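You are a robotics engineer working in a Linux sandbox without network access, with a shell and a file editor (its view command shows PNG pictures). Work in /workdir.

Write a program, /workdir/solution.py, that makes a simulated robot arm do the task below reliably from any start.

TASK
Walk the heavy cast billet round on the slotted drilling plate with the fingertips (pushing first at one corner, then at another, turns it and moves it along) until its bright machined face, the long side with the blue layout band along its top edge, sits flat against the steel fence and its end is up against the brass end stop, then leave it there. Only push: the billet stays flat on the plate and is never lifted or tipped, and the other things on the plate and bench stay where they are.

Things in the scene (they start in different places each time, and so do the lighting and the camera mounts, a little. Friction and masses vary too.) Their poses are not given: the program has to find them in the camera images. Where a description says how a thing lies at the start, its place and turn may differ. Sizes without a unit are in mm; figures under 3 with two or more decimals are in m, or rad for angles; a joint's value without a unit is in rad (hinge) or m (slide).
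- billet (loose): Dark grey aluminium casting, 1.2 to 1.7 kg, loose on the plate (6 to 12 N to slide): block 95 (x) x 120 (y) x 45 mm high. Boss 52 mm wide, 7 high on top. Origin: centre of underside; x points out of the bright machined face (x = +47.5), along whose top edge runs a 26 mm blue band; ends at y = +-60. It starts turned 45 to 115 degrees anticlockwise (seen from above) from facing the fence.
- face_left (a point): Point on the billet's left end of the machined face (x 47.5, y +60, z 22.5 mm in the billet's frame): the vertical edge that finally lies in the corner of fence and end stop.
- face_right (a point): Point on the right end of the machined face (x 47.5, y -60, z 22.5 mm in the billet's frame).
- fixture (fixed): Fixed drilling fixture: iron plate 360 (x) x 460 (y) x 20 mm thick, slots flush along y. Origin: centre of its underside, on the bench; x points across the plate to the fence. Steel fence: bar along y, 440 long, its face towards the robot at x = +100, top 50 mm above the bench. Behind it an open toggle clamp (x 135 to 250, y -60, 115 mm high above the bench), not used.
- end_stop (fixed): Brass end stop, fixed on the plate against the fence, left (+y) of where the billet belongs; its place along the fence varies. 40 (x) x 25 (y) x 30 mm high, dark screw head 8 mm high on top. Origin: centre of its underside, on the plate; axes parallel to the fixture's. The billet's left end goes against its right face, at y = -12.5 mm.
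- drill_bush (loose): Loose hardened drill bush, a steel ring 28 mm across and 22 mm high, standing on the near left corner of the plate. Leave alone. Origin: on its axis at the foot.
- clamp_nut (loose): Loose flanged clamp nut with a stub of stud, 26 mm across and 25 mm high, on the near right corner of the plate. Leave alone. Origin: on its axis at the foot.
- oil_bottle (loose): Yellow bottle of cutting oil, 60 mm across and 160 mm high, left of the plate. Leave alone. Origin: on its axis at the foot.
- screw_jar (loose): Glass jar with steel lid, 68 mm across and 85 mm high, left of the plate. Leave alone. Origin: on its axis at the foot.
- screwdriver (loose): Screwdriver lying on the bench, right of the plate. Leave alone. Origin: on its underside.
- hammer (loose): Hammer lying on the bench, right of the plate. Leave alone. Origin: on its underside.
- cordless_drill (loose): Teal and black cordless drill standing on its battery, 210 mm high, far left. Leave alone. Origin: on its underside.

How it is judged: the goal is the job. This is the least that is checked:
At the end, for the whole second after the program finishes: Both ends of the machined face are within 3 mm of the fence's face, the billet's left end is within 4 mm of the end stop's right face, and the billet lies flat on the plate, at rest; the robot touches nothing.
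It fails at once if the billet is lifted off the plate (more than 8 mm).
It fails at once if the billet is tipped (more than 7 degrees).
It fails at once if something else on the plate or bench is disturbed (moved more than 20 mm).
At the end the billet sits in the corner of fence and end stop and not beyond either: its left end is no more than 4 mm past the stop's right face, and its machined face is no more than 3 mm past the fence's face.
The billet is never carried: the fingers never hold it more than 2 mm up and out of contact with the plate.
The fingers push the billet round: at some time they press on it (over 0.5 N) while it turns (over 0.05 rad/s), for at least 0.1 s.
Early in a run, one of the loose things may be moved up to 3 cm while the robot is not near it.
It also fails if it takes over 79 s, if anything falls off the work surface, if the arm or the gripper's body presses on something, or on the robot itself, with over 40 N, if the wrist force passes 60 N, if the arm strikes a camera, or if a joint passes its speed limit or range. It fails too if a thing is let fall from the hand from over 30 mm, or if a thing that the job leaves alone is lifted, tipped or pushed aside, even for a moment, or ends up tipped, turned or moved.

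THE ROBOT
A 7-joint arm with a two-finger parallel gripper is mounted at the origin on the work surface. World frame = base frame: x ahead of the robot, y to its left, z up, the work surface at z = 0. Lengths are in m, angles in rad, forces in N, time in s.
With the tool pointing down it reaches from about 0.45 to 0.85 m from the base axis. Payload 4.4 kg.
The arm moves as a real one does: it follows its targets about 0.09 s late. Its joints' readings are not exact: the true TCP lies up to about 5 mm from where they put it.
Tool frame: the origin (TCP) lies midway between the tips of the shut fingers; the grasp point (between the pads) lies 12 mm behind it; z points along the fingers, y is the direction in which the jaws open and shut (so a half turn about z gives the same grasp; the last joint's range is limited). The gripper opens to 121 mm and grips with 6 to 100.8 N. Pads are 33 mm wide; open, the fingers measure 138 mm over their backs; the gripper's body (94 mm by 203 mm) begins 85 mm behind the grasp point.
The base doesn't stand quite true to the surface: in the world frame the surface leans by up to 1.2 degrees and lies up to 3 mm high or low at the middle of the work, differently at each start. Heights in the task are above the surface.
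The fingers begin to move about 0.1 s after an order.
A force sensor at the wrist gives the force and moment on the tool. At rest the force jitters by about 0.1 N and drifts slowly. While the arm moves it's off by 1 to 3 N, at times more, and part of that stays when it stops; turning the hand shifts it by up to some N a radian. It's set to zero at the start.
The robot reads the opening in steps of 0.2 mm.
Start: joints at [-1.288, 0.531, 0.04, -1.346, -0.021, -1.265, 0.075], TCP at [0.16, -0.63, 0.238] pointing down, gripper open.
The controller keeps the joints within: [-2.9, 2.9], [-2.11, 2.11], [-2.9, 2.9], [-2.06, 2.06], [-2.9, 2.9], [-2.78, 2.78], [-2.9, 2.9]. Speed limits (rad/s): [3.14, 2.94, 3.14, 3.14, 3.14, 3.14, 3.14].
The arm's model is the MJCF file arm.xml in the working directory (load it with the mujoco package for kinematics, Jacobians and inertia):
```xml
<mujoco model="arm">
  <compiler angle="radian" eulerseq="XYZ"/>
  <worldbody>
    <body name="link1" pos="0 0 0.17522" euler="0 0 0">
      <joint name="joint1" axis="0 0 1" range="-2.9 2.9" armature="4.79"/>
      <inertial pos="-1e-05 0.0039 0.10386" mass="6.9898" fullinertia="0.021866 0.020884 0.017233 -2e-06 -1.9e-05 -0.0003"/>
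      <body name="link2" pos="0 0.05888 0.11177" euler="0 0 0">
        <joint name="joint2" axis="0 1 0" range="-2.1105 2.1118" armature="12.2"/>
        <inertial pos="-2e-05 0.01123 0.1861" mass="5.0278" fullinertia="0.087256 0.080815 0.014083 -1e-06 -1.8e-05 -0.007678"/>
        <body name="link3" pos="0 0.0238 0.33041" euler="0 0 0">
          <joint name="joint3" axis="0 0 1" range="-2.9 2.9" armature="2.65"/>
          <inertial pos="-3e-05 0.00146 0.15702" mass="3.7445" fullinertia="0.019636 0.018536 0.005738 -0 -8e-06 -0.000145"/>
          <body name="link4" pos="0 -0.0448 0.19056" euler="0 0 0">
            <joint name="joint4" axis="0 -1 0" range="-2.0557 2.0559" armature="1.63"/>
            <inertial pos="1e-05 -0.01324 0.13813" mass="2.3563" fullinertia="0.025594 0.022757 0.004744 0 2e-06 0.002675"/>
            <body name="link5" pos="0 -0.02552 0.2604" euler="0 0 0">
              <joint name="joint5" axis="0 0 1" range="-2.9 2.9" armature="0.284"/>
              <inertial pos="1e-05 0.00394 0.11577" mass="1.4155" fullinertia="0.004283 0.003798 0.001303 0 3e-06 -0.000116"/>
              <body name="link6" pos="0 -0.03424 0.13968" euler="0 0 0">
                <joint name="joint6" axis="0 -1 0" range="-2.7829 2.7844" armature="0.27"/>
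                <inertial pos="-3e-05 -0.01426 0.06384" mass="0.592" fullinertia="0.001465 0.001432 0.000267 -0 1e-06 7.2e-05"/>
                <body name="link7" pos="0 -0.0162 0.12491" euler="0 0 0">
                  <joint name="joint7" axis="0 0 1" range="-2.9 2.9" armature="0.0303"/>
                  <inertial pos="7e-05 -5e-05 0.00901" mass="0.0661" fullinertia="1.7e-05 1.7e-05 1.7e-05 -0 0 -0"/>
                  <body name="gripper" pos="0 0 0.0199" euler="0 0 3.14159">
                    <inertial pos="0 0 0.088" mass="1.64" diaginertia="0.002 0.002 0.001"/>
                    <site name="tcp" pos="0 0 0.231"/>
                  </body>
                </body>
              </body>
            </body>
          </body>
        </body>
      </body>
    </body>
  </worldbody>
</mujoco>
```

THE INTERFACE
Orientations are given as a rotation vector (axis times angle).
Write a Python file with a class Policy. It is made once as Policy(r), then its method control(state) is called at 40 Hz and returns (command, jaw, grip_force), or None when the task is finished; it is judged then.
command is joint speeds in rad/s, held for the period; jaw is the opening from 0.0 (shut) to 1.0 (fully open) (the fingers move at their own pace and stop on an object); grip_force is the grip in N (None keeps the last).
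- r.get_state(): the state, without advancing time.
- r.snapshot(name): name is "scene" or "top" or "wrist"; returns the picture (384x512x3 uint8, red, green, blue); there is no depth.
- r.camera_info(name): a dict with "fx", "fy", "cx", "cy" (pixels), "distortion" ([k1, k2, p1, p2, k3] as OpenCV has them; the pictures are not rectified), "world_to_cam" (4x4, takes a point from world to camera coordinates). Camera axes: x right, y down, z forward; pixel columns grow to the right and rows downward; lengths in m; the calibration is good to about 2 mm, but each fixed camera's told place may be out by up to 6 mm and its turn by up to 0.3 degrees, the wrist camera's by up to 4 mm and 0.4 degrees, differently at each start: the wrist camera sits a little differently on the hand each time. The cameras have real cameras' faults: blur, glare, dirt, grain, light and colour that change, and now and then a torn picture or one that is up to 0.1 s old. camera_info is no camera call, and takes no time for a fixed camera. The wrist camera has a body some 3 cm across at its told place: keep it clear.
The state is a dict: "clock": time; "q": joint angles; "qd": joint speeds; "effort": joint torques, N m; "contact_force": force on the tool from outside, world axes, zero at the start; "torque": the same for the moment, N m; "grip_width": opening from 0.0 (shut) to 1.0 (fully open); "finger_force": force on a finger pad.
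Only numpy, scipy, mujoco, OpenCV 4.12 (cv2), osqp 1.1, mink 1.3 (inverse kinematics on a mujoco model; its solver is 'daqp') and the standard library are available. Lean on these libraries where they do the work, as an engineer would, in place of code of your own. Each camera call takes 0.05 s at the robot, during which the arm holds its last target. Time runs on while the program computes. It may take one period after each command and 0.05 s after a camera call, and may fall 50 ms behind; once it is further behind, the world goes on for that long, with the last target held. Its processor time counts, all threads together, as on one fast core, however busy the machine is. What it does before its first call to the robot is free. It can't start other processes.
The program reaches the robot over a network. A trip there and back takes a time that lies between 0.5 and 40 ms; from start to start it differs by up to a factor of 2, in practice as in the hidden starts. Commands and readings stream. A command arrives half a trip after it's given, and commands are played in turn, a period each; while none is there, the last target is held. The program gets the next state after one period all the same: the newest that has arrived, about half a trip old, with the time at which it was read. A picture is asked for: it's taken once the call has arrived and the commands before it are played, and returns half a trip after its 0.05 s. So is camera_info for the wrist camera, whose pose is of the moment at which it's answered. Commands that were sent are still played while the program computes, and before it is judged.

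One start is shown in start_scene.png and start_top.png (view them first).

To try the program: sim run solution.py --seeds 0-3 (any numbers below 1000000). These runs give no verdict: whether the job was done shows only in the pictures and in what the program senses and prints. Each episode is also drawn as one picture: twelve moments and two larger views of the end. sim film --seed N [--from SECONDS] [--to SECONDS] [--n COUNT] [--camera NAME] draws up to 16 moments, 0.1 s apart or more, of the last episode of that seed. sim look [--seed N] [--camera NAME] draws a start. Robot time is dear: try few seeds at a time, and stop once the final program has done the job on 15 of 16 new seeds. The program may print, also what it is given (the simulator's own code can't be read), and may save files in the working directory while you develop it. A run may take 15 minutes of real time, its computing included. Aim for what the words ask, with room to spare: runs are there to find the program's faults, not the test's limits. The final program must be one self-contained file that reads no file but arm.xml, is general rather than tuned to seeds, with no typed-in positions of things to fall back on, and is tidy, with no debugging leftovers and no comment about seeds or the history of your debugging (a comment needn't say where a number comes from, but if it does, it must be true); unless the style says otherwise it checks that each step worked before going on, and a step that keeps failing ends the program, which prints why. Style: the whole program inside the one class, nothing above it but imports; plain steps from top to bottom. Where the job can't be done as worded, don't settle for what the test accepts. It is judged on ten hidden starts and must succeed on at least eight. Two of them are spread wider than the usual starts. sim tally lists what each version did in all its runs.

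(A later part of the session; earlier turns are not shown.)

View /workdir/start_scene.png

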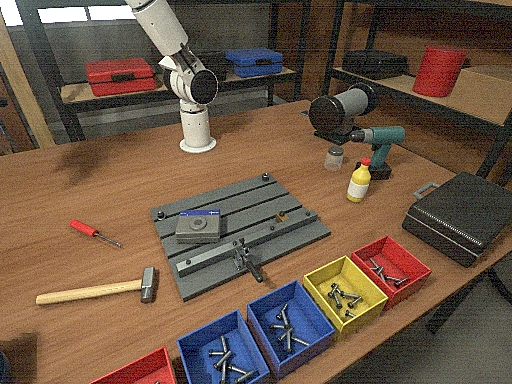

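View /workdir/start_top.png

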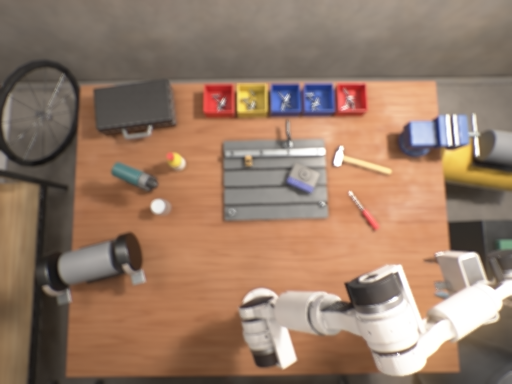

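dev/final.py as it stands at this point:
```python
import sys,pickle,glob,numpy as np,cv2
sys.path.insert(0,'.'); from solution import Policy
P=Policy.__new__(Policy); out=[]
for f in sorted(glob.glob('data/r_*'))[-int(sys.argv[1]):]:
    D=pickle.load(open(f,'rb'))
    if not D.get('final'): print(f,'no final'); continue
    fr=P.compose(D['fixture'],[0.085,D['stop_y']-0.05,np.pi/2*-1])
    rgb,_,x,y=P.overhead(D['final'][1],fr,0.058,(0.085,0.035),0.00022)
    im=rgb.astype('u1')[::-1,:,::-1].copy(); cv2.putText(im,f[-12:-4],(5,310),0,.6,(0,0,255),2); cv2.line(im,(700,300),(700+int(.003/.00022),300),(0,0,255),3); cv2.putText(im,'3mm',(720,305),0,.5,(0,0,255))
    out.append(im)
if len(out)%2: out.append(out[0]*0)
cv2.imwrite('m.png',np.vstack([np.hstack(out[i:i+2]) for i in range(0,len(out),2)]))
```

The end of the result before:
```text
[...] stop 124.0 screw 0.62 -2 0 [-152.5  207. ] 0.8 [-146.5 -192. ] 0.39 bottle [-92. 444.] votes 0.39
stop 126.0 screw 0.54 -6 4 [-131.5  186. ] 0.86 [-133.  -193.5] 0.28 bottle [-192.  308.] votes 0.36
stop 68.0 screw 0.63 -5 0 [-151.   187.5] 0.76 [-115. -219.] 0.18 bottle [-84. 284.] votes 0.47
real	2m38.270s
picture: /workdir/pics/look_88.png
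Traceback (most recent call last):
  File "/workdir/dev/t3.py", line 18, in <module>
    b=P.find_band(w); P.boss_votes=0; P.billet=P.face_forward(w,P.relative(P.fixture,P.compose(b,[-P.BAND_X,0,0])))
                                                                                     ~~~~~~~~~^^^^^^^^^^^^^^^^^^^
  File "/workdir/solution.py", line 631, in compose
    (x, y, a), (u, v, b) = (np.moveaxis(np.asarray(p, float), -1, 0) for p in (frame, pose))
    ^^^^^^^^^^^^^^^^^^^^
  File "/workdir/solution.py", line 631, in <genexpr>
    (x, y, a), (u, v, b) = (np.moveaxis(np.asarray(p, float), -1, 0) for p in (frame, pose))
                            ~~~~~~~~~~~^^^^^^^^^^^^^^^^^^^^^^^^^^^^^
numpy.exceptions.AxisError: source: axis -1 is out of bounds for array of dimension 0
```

```bash
cd /workdir; sed -i 's/least=0.15/least=0.2/' solution.py; wc -l solution.py; python - <<'EOF'
import cv2,numpy as np
ims=[]
for k,l in enumerate(open('looks.txt')):
    im=cv2.imread(l.split()[-1])[95:255,160:360].copy(); cv2.putText(im,str(20+k),(2,155),0,.55,(0,0,0),2); ims.append(im)
cv2.imwrite('m.png',np.vstack([np.hstack(ims[i:i+8]) for i in range(0,80,8)]))
EOF
```

View /workdir/m.png

```text
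654 solution.py
```

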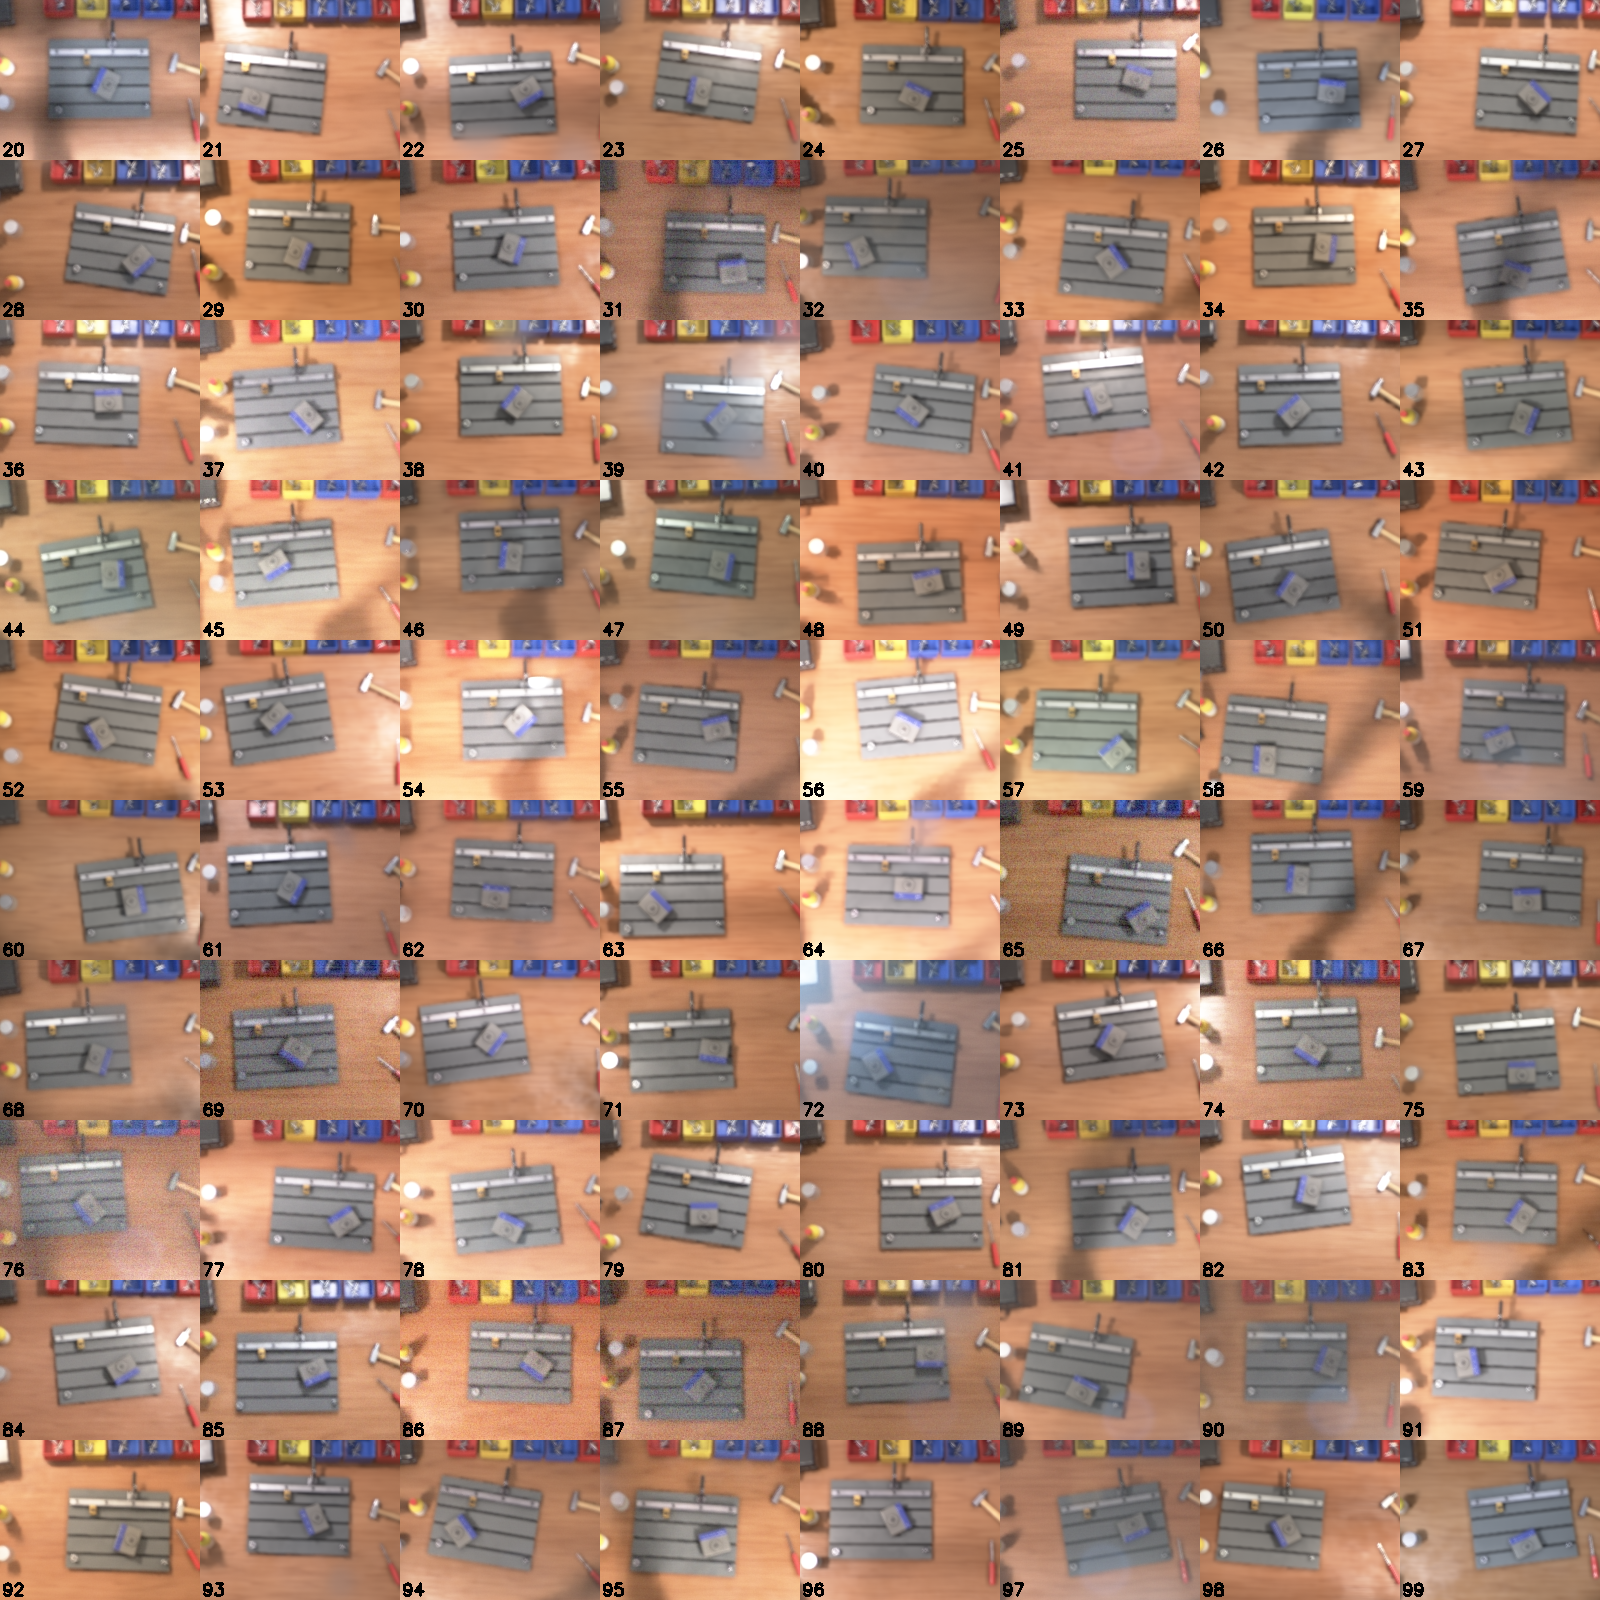

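```bash
cd /workdir; cat solution.py dev/hook.py > dev/run.py; sim run dev/run.py --seeds 0,94,21,65,72,58,76,88 | grep -v drawn; python dev/final.py 8
```

View /workdir/m.png

```text
seed 0: ran (36.9 s, 0.65 s of it while the program computed)
  peaks (forces smoothed over 0.04 s; joint_speed as a share of its limit): {'wrist_N': 19.32, 'joint_speed': 0.76}
  printed:
      2.6 fixture [492.4  55.5  -8.3] stop 110 loose [-127.  183. -124. -195.] bottle [ 40. 316.]
      3.8    see True 2 [ -27.     7.9 -160.6] vs expected [-3.7 10.   3.2] yaw -9 
      3.8 push hand [-13.5  76.5 -90. ] turn 81 len 154 cost 16.5
      5.6    see True 2 [ -26.9    8.5 -160.7] vs expected [ 0.1  0.6 -0.1] yaw -79 
     10.1    F med [ 0.9 -1.5 -1.8] last [-1.6 -1.2 -2.1] max 4.4 z 40.5 ahead -1 cmd-corner [-152.     1.5  -80.1]
     11.8    see True 2 [-98.4  49.8 -80.1] vs expected [ 1.1 -1.2 -0. ] yaw 2 
     11.8 push hand [-64. -26.   0.] turn 80 len 155 cost 9.0
     13.3    see True 2 [-98.2  50.4 -79.7] vs expected [0.1 0.6 0.3] yaw -88 
     17.3    F med [ 3.3  0.8 -0.1] last [5.7 3.1 0.3] max 6.5 z 40.0 ahead 1 cmd-corner [-86.4 -52.5   0.3]
     18.6    see True 2 [-32.3  -6.2  -0.1] vs expected [ 1.6 -3.2 -0.4] yaw -8 
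     18.6 seat cost 1.8
     19.1    see True 2 [-32.5  -6.   -0.1] vs expected [-0.2  0.2 -0. ] yaw -8 
     22.7    F med [ 3.2 -0.2 -0.2] last [17.1 -1.9 -4.6] max 17.8 z 41.1 ahead 1 cmd-corner [  5.7 -55.5   0. ]
     23.9    see True 2 [53.6 -6.  -0.4] vs expected [-4.7  0.  -0.4] yaw -8 
     25.4    see True 2 [53.4 -6.2 -0.2] vs expected [-0.1 -0.2  0.2] yaw 81 
     28.7    F med [ 3.3 -1.3 -0.6] last [17.8 -0.3  2.7] max 18.0 z 40.2 ahead 1 cmd-corner [2.9 5.3 0. ]
     29.8    see True 2 [53.7 47.3 -0.1] vs expected [-1.8 -7.5 -0.1] yaw 82 
     31.3    see True 2 [53.7 47.6 -0.4] vs expected [ 0.1  0.3 -0.3] yaw -8 
     33.3    F med [10.8  0.  -6.1] last [17.6  0.9 -6.1] max 18.7 z 41.2 ahead 1 cmd-corner [ 6.5 -0.9  0. ]
     34.5    see True 2 [53.9 47.7 -0.4] vs expected [-5.2 -0.9 -0.4] yaw -8 
    Done: the billet sits against the fence and the end stop.
     34.5 END shift [-2.7 -1.1  0. ] nloose 2 err [ 1.4 -1.8 -0.4]
    data/r_1799218659_222.pkl
seed 94: ran (31.87 s, 0.64 s of it while the program computed)
  peaks (forces smoothed over 0.04 s; joint_speed as a share of its limit): {'wrist_N': 19.42, 'joint_speed': 0.74}
  printed:
      2.7 fixture [562.6  60.1  -8.3] stop 58 loose [-125.5  183.  -136.  -204. ] bottle [  0. 292.]
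      3.9    see True 2 [-63.   98.1 -45.1] vs expected [-1.2 -0.2 -0.4] yaw -8 
      3.9 push hand [-13.5  76.5 -90. ] turn 55 len 165 cost 27.5
      6.5    see True 2 [-63.   98.2 -45.2] vs expected [ 0.   0.1 -0.1] yaw -143 
     10.6    F med [1.8 0.2 1.3] last [ 2.   1.3 -0.5] max 4.4 z 40.0 ahead 1 cmd-corner [-154.7  -22.6    9.9]
     11.8    see True 2 [-104.3  -25.1    9.4] vs expected [-2.1  0.  -0.5] yaw -88 
     11.8 seat cost 4.8
     13.3    see True 2 [-104.5  -25.9    9.4] vs expected [-0.2 -0.8 -0. ] yaw 1 
     17.7    F med [ 2.5 -0.1 -2.4] last [17.5  0.7 -5.3] max 18.3 z 41.6 ahead 1 cmd-corner [  4.2 -23.4   0. ]
     18.9    see True 2 [ 50.8 -26.4  -0.1] vs expected [-5.9 -0.5 -0.1] yaw -8 
     20.4    see True 2 [ 50.5 -27.   -0. ] vs expected [-0.4 -0.6  0.1] yaw 82 
     23.5    F med [ 2.9 -1.5  0. ] last [17.8 -2.8  3. ] max 18.3 z 39.8 ahead 1 cmd-corner [-0.   8.6  0. ]
     24.7    see True 2 [50.2 -2.8 -0.2] vs expected [-2.3 -8.9 -0.2] yaw 82 
     26.2    see True 2 [50.7 -2.3 -0.4] vs expected [ 0.5  0.5 -0.2] yaw -8 
     28.3    F med [ 9.7  1.2 -4.9] last [17.2  2.1 -5.5] max 18.2 z 41.0 ahead 1 cmd-corner [4.1 1.2 0. ]
     29.5    see True 2 [50.8 -2.  -0. ] vs expected [-5.8 -0.7 -0. ] yaw -8 
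    Done: the billet sits against the fence and the end stop.
     29.5 END shift [-0.6 -0.6  0. ] nloose 2 err [-1.7  0.5 -0. ]
    data/r_1799218653_321.pkl
seed 21: ran (39.98 s, 1.38 s of it while the program computed)
  peaks (forces smoothed over 0.04 s; joint_speed as a share of its limit): {'wrist_N': 19.41, 'joint_speed': 0.86}
  printed:
      2.8 fixture [558.7 103.6  -7.3] stop 118 loose [-119.5  187.5 -152.5 -210. ] bottle [ 36. 324.]
      4.1    see True 2 [-72.6  74.  169.8] vs expected [  63.7  -40.3 -179.9] yaw -7 
      4.1 push hand [-13.5 -76.5  90. ] turn -70 len 134 cost 16.9
      6.0    see True 2 [-72.7  74.5 169.3] vs expected [-0.1  0.4 -0.5] yaw 73 
     10.3    F med [ 3.6  0.4 -2.2] last [ 3.4  0.8 -2.1] max 5.8 z 40.6 ahead -1 cmd-corner [-178.3  -35.1   99.5]
     12.0    see True 2 [-125.    21.8   99.7] vs expected [ 0.8 -0.7  0.2] yaw 2 
     12.0 push hand [ 13.5  76.5 -90. ] turn -100 len 191 cost 9.9
     12.4    see True 2 [-124.9   22.    99.8] vs expected [0.1 0.2 0. ] yaw 2 [[-148. -201.]]
    Something has moved since the push was planned.
     12.4 push hand [ 13.5  76.5 -90. ] turn -100 len 191 cost 9.9
     13.7    see True 2 [-125.1   21.8   99.7] vs expected [-0.2 -0.1 -0. ] yaw 2 [[-148. -201.]]
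     18.1    F med [ 1.5 -0.3  1.7] last [ 1.6 -1.9  1.5] max 3.7 z 39.8 ahead 1 cmd-corner [-101.6  -99.7   -0. ]
     19.3    see True 2 [-47.1 -41.8   0.4] vs expected [2.  0.4 0.4] yaw -97 [[-148. -201.]]
     19.3 seat cost 2.5
     20.8    see True 2 [-46.9 -43.1   0.4] vs expected [ 0.2 -1.3  0. ] yaw -7 [[-148. -201.]]
     24.7    F med [2.5 0.  2. ] last [17.6 -0.8 -4.6] max 18.2 z 40.6 ahead 1 cmd-corner [   6.3 -100.6    0. ]
     25.9    see True 2 [ 53.1 -43.6   0.3] vs expected [-5.7 -0.4  0.3] yaw -7 [[-148. -201.]]
     27.4    see True 2 [ 53.5 -43.7   0.3] vs expected [ 0.4 -0.1 -0. ] yaw 83 [[-148. -201.]]
     31.6    F med [ 3.3 -0.6  2.1] last [17.8 -1.2  3. ] max 18.1 z 39.4 ahead 1 cmd-corner [ 3.  11.1  0. ]
     32.8    see True 2 [53.5 58.9  0.3] vs expected [-2.  -9.7  0.3] yaw 83 [[-148. -201.]]
     34.3    see True 2 [53.1 58.5  0.2] vs expected [-0.4 -0.4 -0.1] yaw -7 [[-148. -201.]]
     36.4    F med [ 9.8  0.9 -5.4] last [17.3  2.6 -4.9] max 18.1 z 41.2 ahead 1 cmd-corner [6.8 2.  0. ]
     37.6    see True 2 [53.2 58.9  0.3] vs expected [-6.1 -0.6  0.3] yaw -7 [[-148. -201.]]
    Done: the billet sits against the fence and the end stop.
     37.6 END shift [ 1.4 -1.3  0. ] nloose 3 err [0.7 1.4 0.3]
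    data/r_1799218663_526.pkl
seed 65: ran (36.28 s, 1.34 s of it while the program computed)
  peaks (forces smoothed over 0.04 s; joint_speed as a share of its limit): {'wrist_N': 19.34, 'joint_speed': 0.82}
  printed:
      2.2 fixture [488.5 -75.1  -4.9] stop 86 loose [-121.   195.  -134.5 -196.5] bottle None
      3.6    see True 2 [ -73.9 -105.5   39.3] vs expected [0.3 1.4 0.4] yaw -5 
      3.6 push hand [-15.3 -76.5  90. ] turn 0 len 20 cost 14.0
      5.2    see True 2 [ -73.7 -105.6   39.3] vs expected [ 0.2 -0.1 -0.1] yaw -56 
      8.0    F med [ 0.9 -0.7 -0.1] last [ 0.5 -0.1 -0.3] max 4.7 z 40.0 ahead -1 cmd-corner [-134.6 -112.9   39.3]
      9.7    see True 2 [-82.4 -87.   39.3] vs expected [-0.3  0.5  0.1] yaw -56 
      9.7 push hand [-64.  26.   0.] turn -39 len 122 cost 8.6
     11.2    see True 2 [-82.6 -87.3  39.3] vs expected [-0.2 -0.3 -0.1] yaw 34 
     14.8    F med [2.9 0.3 0.8] last [ 2.2 -0.   0.3] max 4.5 z 39.9 ahead 1 cmd-corner [-46.3 -81.1  -0.1]
     16.1    see True 2 [  7.7 -53.3   0.2] vs expected [1.5 2.3 0.2] yaw -5 [[-137.5 -183. ]]
     16.1 seat cost 1.5
     17.2    see True 2 [  7.4 -53.6   0.1] vs expected [-0.3 -0.2 -0.1] yaw -5 [[-137.5 -183. ]]
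     20.2    F med [ 3.3  0.  -1.6] last [17.5  0.1 -4.2] max 18.0 z 40.5 ahead 1 cmd-corner [  4.2 -79.1   0. ]
     21.4    see True 2 [ 51.  -53.5   0.1] vs expected [-5.7  0.1  0.1] yaw -5 [[-137.5 -183. ]]
     22.9    see True 2 [ 51.  -53.4   0.1] vs expected [ 0.   0.1 -0. ] yaw -95 [[-137.5 -183. ]]
     27.3    F med [ 3.1 -1.8  0.3] last [17.9 -1.8  3.1] max 18.3 z 40.0 ahead -1 cmd-corner [0.5 9.3 0. ]
     29.1    see True 2 [50.9 28.  -0. ] vs expected [-2.1 -6.8 -0. ] yaw -95 [[-137.5 -183. ]]
     30.6    see True 2 [50.9 28.4  0.1] vs expected [0.  0.4 0.1] yaw -5 [[-137.5 -183. ]]
     32.7    F med [10.8  1.5 -4.4] last [18.   2.4 -4.6] max 18.7 z 40.8 ahead 1 cmd-corner [4.9 3.9 0. ]
     33.9    see True 2 [51.  28.2  0.2] vs expected [-6.4 -1.2  0.2] yaw -5 [[-137.5 -183. ]]
    Done: the billet sits against the fence and the end stop.
     33.9 END shift [-0.2  0.6  0. ] nloose 3 err [-1.5  2.7  0.2]
    data/r_1799218658_672.pkl
seed 72: ran (35.21 s, 0.56 s of it while the program computed)
  peaks (forces smoothed over 0.04 s; joint_speed as a share of its limit): {'wrist_N': 19.68, 'joint_speed': 0.74}
  printed:
      2.5 fixture [524.3  10.3  -6.7] stop 66 loose [-131.5  195.  -134.5 -201. ] bottle None
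      3.7    see True 2 [-52.2 101.5 -50.8] vs expected [ 0.3  1.2 -0. ] yaw -7 
      3.7 push hand [-15.3  76.5 -90. ] turn 0 len 90 cost 14.2
      6.4    see True 2 [-52.6 101.6 -50.8] vs expected [-0.4  0.1  0. ] yaw -147 
      9.5    F med [ 2.8  0.8 -1.8] last [ 0.9  0.9 -0.1] max 6.2 z 40.5 ahead 1 cmd-corner [-158.6   23.7  -50.8]
     10.7    see True 2 [-107.    29.3  -50.7] vs expected [-0.9  0.1  0.1] yaw -147 
     10.7 push hand [-64. -26.   0.] turn 51 len 157 cost 8.1
     12.2    see True 2 [-106.8   28.7  -50.7] vs expected [ 0.2 -0.6 -0. ] yaw -57 
     16.3    F med [ 2.7 -0.2 -0.8] last [ 2.5 -0.3 -1.8] max 5.7 z 40.4 ahead 1 cmd-corner [-51.  -28.1  -0. ]
     17.6    see True 2 [  2.6 -25.    0.1] vs expected [ 1.  -2.3  0.1] yaw -7 
     17.6 seat cost 1.0
     18.0    see True 2 [  2.6 -24.8   0.2] vs expected [0.  0.2 0.1] yaw -7 
     21.2    F med [ 3.2  0.1 -2.4] last [17.4 -0.7 -4.8] max 18.0 z 41.0 ahead 1 cmd-corner [  5.  -30.3   0. ]
     22.4    see True 2 [ 51.6 -24.6   0.2] vs expected [-5.9  0.1  0.2] yaw -7 
     23.8    see True 2 [ 51.4 -24.8   0.1] vs expected [-0.2 -0.2 -0.1] yaw 84 
     26.9    F med [ 3.4 -2.4  0.9] last [17.7 -3.5  3.7] max 18.4 z 39.4 ahead 1 cmd-corner [0.9 6.4 0. ]
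     28.0    see True 2 [51.4  4.   0.1] vs expected [-2.  -7.9  0.1] yaw 83 
     29.5    see True 2 [51.7  3.9  0.2] vs expected [ 0.3 -0.1  0.1] yaw -7 
     31.6    F med [ 9.4  1.5 -4.7] last [17.4  2.6 -5. ] max 18.3 z 40.9 ahead 1 cmd-corner [ 5.7 -0.6  0. ]
     32.8    see True 2 [51.7  4.1  0.2] vs expected [-6.5 -0.8  0.2] yaw -7 
    Done: the billet sits against the fence and the end stop.
     32.8 END shift [ 2.3 -1.4  0. ] nloose 2 err [-0.8 -1.4  0.2]
    data/r_1799218692_151.pkl
seed 58: ran (30.28 s, 0.8 s of it while the program computed)
  peaks (forces smoothed over 0.04 s; joint_speed as a share of its limit): {'wrist_N': 20.02, 'joint_speed': 0.75}
  printed:
      2.8 fixture [514.8 145.9  -4.9] stop 48 loose [-122.5  193.5 -121.  -183. ] bottle [100. 300.]
      4.1    see True 2 [-102.4   26.5   93.8] vs expected [-22.8  -1.5   8.7] yaw -5 
      4.1 push hand [ 13.5  76.5 -90. ] turn -94 len 179 cost 8.6
      5.4    see True 2 [-101.8   26.3   93.9] vs expected [ 0.7 -0.2  0.1] yaw -1 
      9.7    F med [0.8 2.  1.1] last [-1.   1.7  1.1] max 4.5 z 40.0 ahead 1 cmd-corner [-84.8 -25.9   0.1]
     10.9    see True 2 [-30.4 -39.8   0.2] vs expected [ 1.9 -1.3  0.1] yaw -95 
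     10.9 seat cost 1.4
     12.4    see True 2 [-29.6 -37.5   0.3] vs expected [0.8 2.2 0. ] yaw -5 
     16.1    F med [ 2.2 -0.1  1.8] last [17.6 -1.7 -4.7] max 18.3 z 40.8 ahead 1 cmd-corner [  6.1 -25.    0. ]
     17.3    see True 2 [ 52.5 -37.4  -0.2] vs expected [-6.1  0.1 -0.2] yaw -5 
     18.8    see True 2 [ 52.4 -37.6  -0.1] vs expected [-0.1 -0.2  0.2] yaw 85 
     21.9    F med [ 3.5 -2.3 -0.1] last [17.4 -1.9  3.2] max 17.8 z 39.8 ahead 1 cmd-corner [1.9 8.2 0. ]
     23.0    see True 2 [ 52.6 -10.9  -0. ] vs expected [-1.8 -6.6 -0. ] yaw 85 
     24.5    see True 2 [ 52.6 -11.2  -0.2] vs expected [ 0.  -0.3 -0.1] yaw -5 
     26.7    F med [ 9.6  1.5 -4.5] last [17.8  2.1 -3.7] max 18.3 z 41.2 ahead 1 cmd-corner [7.2 2.3 0. ]
     27.9    see True 2 [ 52.7 -11.1  -0.2] vs expected [-7.  -0.9 -0.2] yaw -5 
    Done: the billet sits against the fence and the end stop.
     27.9 END shift [1.3 0.5 0. ] nloose 2 err [ 0.2  1.4 -0.2]
    data/r_1799218694_471.pkl
seed 76: ran (37.34 s, 0.69 s of it while the program computed)
  peaks (forces smoothed over 0.04 s; joint_speed as a share of its limit): {'wrist_N': 19.6, 'joint_speed': 0.76}
  printed:
      2.9 fixture [592.8 117.1   3.6] stop 64 loose [-145.   190.5 -152.5 -199.5] bottle [-180.  280.]
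      4.1    see True 2 [-79.4 -63.5 125.9] vs expected [1.5 1.6 0.3] yaw 5 
      4.1 push hand [-64.  26.   0.] turn -76 len 147 cost 14.9
      5.8    see True 2 [-78.9 -63.1 125.8] vs expected [ 0.5  0.4 -0.1] yaw -51 
     10.2    F med [ 1.2 -0.5  1.5] last [ 1.  -1.6  1.2] max 3.1 z 40.0 ahead -1 cmd-corner [-128.4   13.3   49.9]
     11.8    see True 2 [-75.7  17.9  49.9] vs expected [0.1 1.1 0. ] yaw -127 
     11.8 push hand [ 13.5  76.5 -90. ] turn -50 len 96 cost 7.9
     13.3    see True 2 [-76.3  18.   50. ] vs expected [-0.6  0.1  0.1] yaw -36 
     16.6    F med [ 2.5  0.1 -2.4] last [ 2.1 -1.  -0.4] max 5.3 z 40.6 ahead 1 cmd-corner [-105.6  -35.3    0.1]
     17.8    see True 2 [-52.1 -31.9   0.1] vs expected [ 1.  -0.2  0.1] yaw -86 
     17.8 seat cost 1.8
     19.2    see True 2 [-52.7 -32.2   0.2] vs expected [-0.5 -0.3  0.1] yaw 4 
     23.1    F med [ 3.1 -0.2 -2.4] last [17.7 -0.2 -5.3] max 18.4 z 41.5 ahead 1 cmd-corner [  5.7 -35.7   0. ]
     24.3    see True 2 [ 52.9 -32.2   0.2] vs expected [-5.3 -0.   0.2] yaw 4 
     25.8    see True 2 [ 52.6 -32.4   0.1] vs expected [-0.3 -0.1 -0.1] yaw 94 
     29.1    F med [ 3.3 -2.3  0.1] last [17.7 -3.5  3.3] max 18.3 z 39.9 ahead 1 cmd-corner [2.1 8.9 0. ]
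     30.2    see True 2 [52.5  4.6  0. ] vs expected [-2.1 -7.8  0. ] yaw 94 
     31.7    see True 2 [53.   4.6  0. ] vs expected [ 0.5  0.  -0. ] yaw 4 
     33.8    F med [10.2  0.7 -5.1] last [17.7  1.9 -5.1] max 18.5 z 41.1 ahead 1 cmd-corner [6.4 2.1 0. ]
     35.0    see True 2 [53.   5.   0.1] vs expected [-6.  -0.6  0.1] yaw 4 
    Done: the billet sits against the fence and the end stop.
     35.0 END shift [-2.1  1.1  0. ] nloose 2 err [0.5 1.5 0.1]
    data/r_1799218700_956.pkl
seed 88: ran (41.49 s, 1.32 s of it while the program computed)
  peaks (forces smoothed over 0.04 s; joint_speed as a share of its limit): {'wrist_N': 20.12, 'joint_speed': 0.76}
  printed:
      2.5 fixture [560.5  10.5   2.8] stop 46 loose [-134.5  186.  -125.5 -198. ] bottle [-64. 436.]
      3.8    see True 2 [   2.5 -147.6  177.1] vs expected [ 1.6  1.  -0.1] yaw 3 
      3.8 push hand [-13.5  76.5 -90. ] turn 73 len 218 cost 22.8
      6.0    see True 2 [   2.3 -147.5  177.2] vs expected [-0.3  0.1  0.1] yaw -90 
     11.2    F med [ 2.2  0.6 -2.3] last [ 1.6  2.2 -2.3] max 5.1 z 41.1 ahead -1 cmd-corner [-142.5    4.5 -109.9]
     12.9    see True 2 [ -89.2   -8.7 -110.2] vs expected [ 0.8  0.3 -0.3] yaw -17 [[-133. -189.]]
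     12.9 push hand [-64. -26.   0.] turn 100 len 194 cost 11.4
     15.1    see True 2 [ -89.2   -8.7 -110.2] vs expected [-0.  -0.  -0.1] yaw -107 [[-133. -189.]]
     19.6    F med [ 2.3 -0.9  1.4] last [ 2.3 -0.1 -1.4] max 4.3 z 40.0 ahead 1 cmd-corner [-92.1 -81.7 -10.1]
     20.9    see True 2 [-40.  -98.2 -10.7] vs expected [-0.4 -3.  -0.7] yaw -7 [[-133. -189.]]
     20.9 seat cost 4.3
     21.4    see True 2 [-39.8 -97.8 -10.8] vs expected [ 0.2  0.4 -0.1] yaw -8 [[-133. -189.]]
     25.4    F med [ 3.3  0.  -2.3] last [17.7 -0.7 -4.8] max 18.4 z 41.2 ahead 1 cmd-corner [  7.9 -84.3   0. ]
     26.6    see True 2 [ 54.3 -97.9  -0.1] vs expected [-6.1 -0.1 -0.1] yaw 3 [[-133. -189.]]
     28.0    see True 2 [ 54.2 -97.4  -0.2] vs expected [-0.   0.5 -0.1] yaw -87 [[-133. -189.]]
     32.4    F med [ 3.5 -0.9 -1.5] last [17.8 -0.9  0.6] max 17.9 z 40.3 ahead -1 cmd-corner [3.7 7.7 0. ]
     34.2    see True 2 [ 53.8 -13.7  -0.6] vs expected [-2.4 -7.9 -0.6] yaw -87 [[-133. -189.]]
     35.7    see True 2 [ 53.9 -12.6  -0.6] vs expected [0.1 1.1 0. ] yaw 2 [[-133. -189.]]
     37.9    F med [ 9.2  1.4 -4. ] last [17.9  1.4 -4.8] max 18.6 z 40.8 ahead 1 cmd-corner [8.5 1.9 0. ]
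     39.1    see True 2 [ 54.3 -13.1  -0.1] vs expected [-6.7 -1.5 -0.1] yaw 3 [[-133. -189.]]
    Done: the billet sits against the fence and the end stop.
     39.1 END shift [ 0.5 -1.3  0. ] nloose 3 err [ 1.8  0.4 -0.1]
    data/r_1799218709_920.pkl
8 run
```

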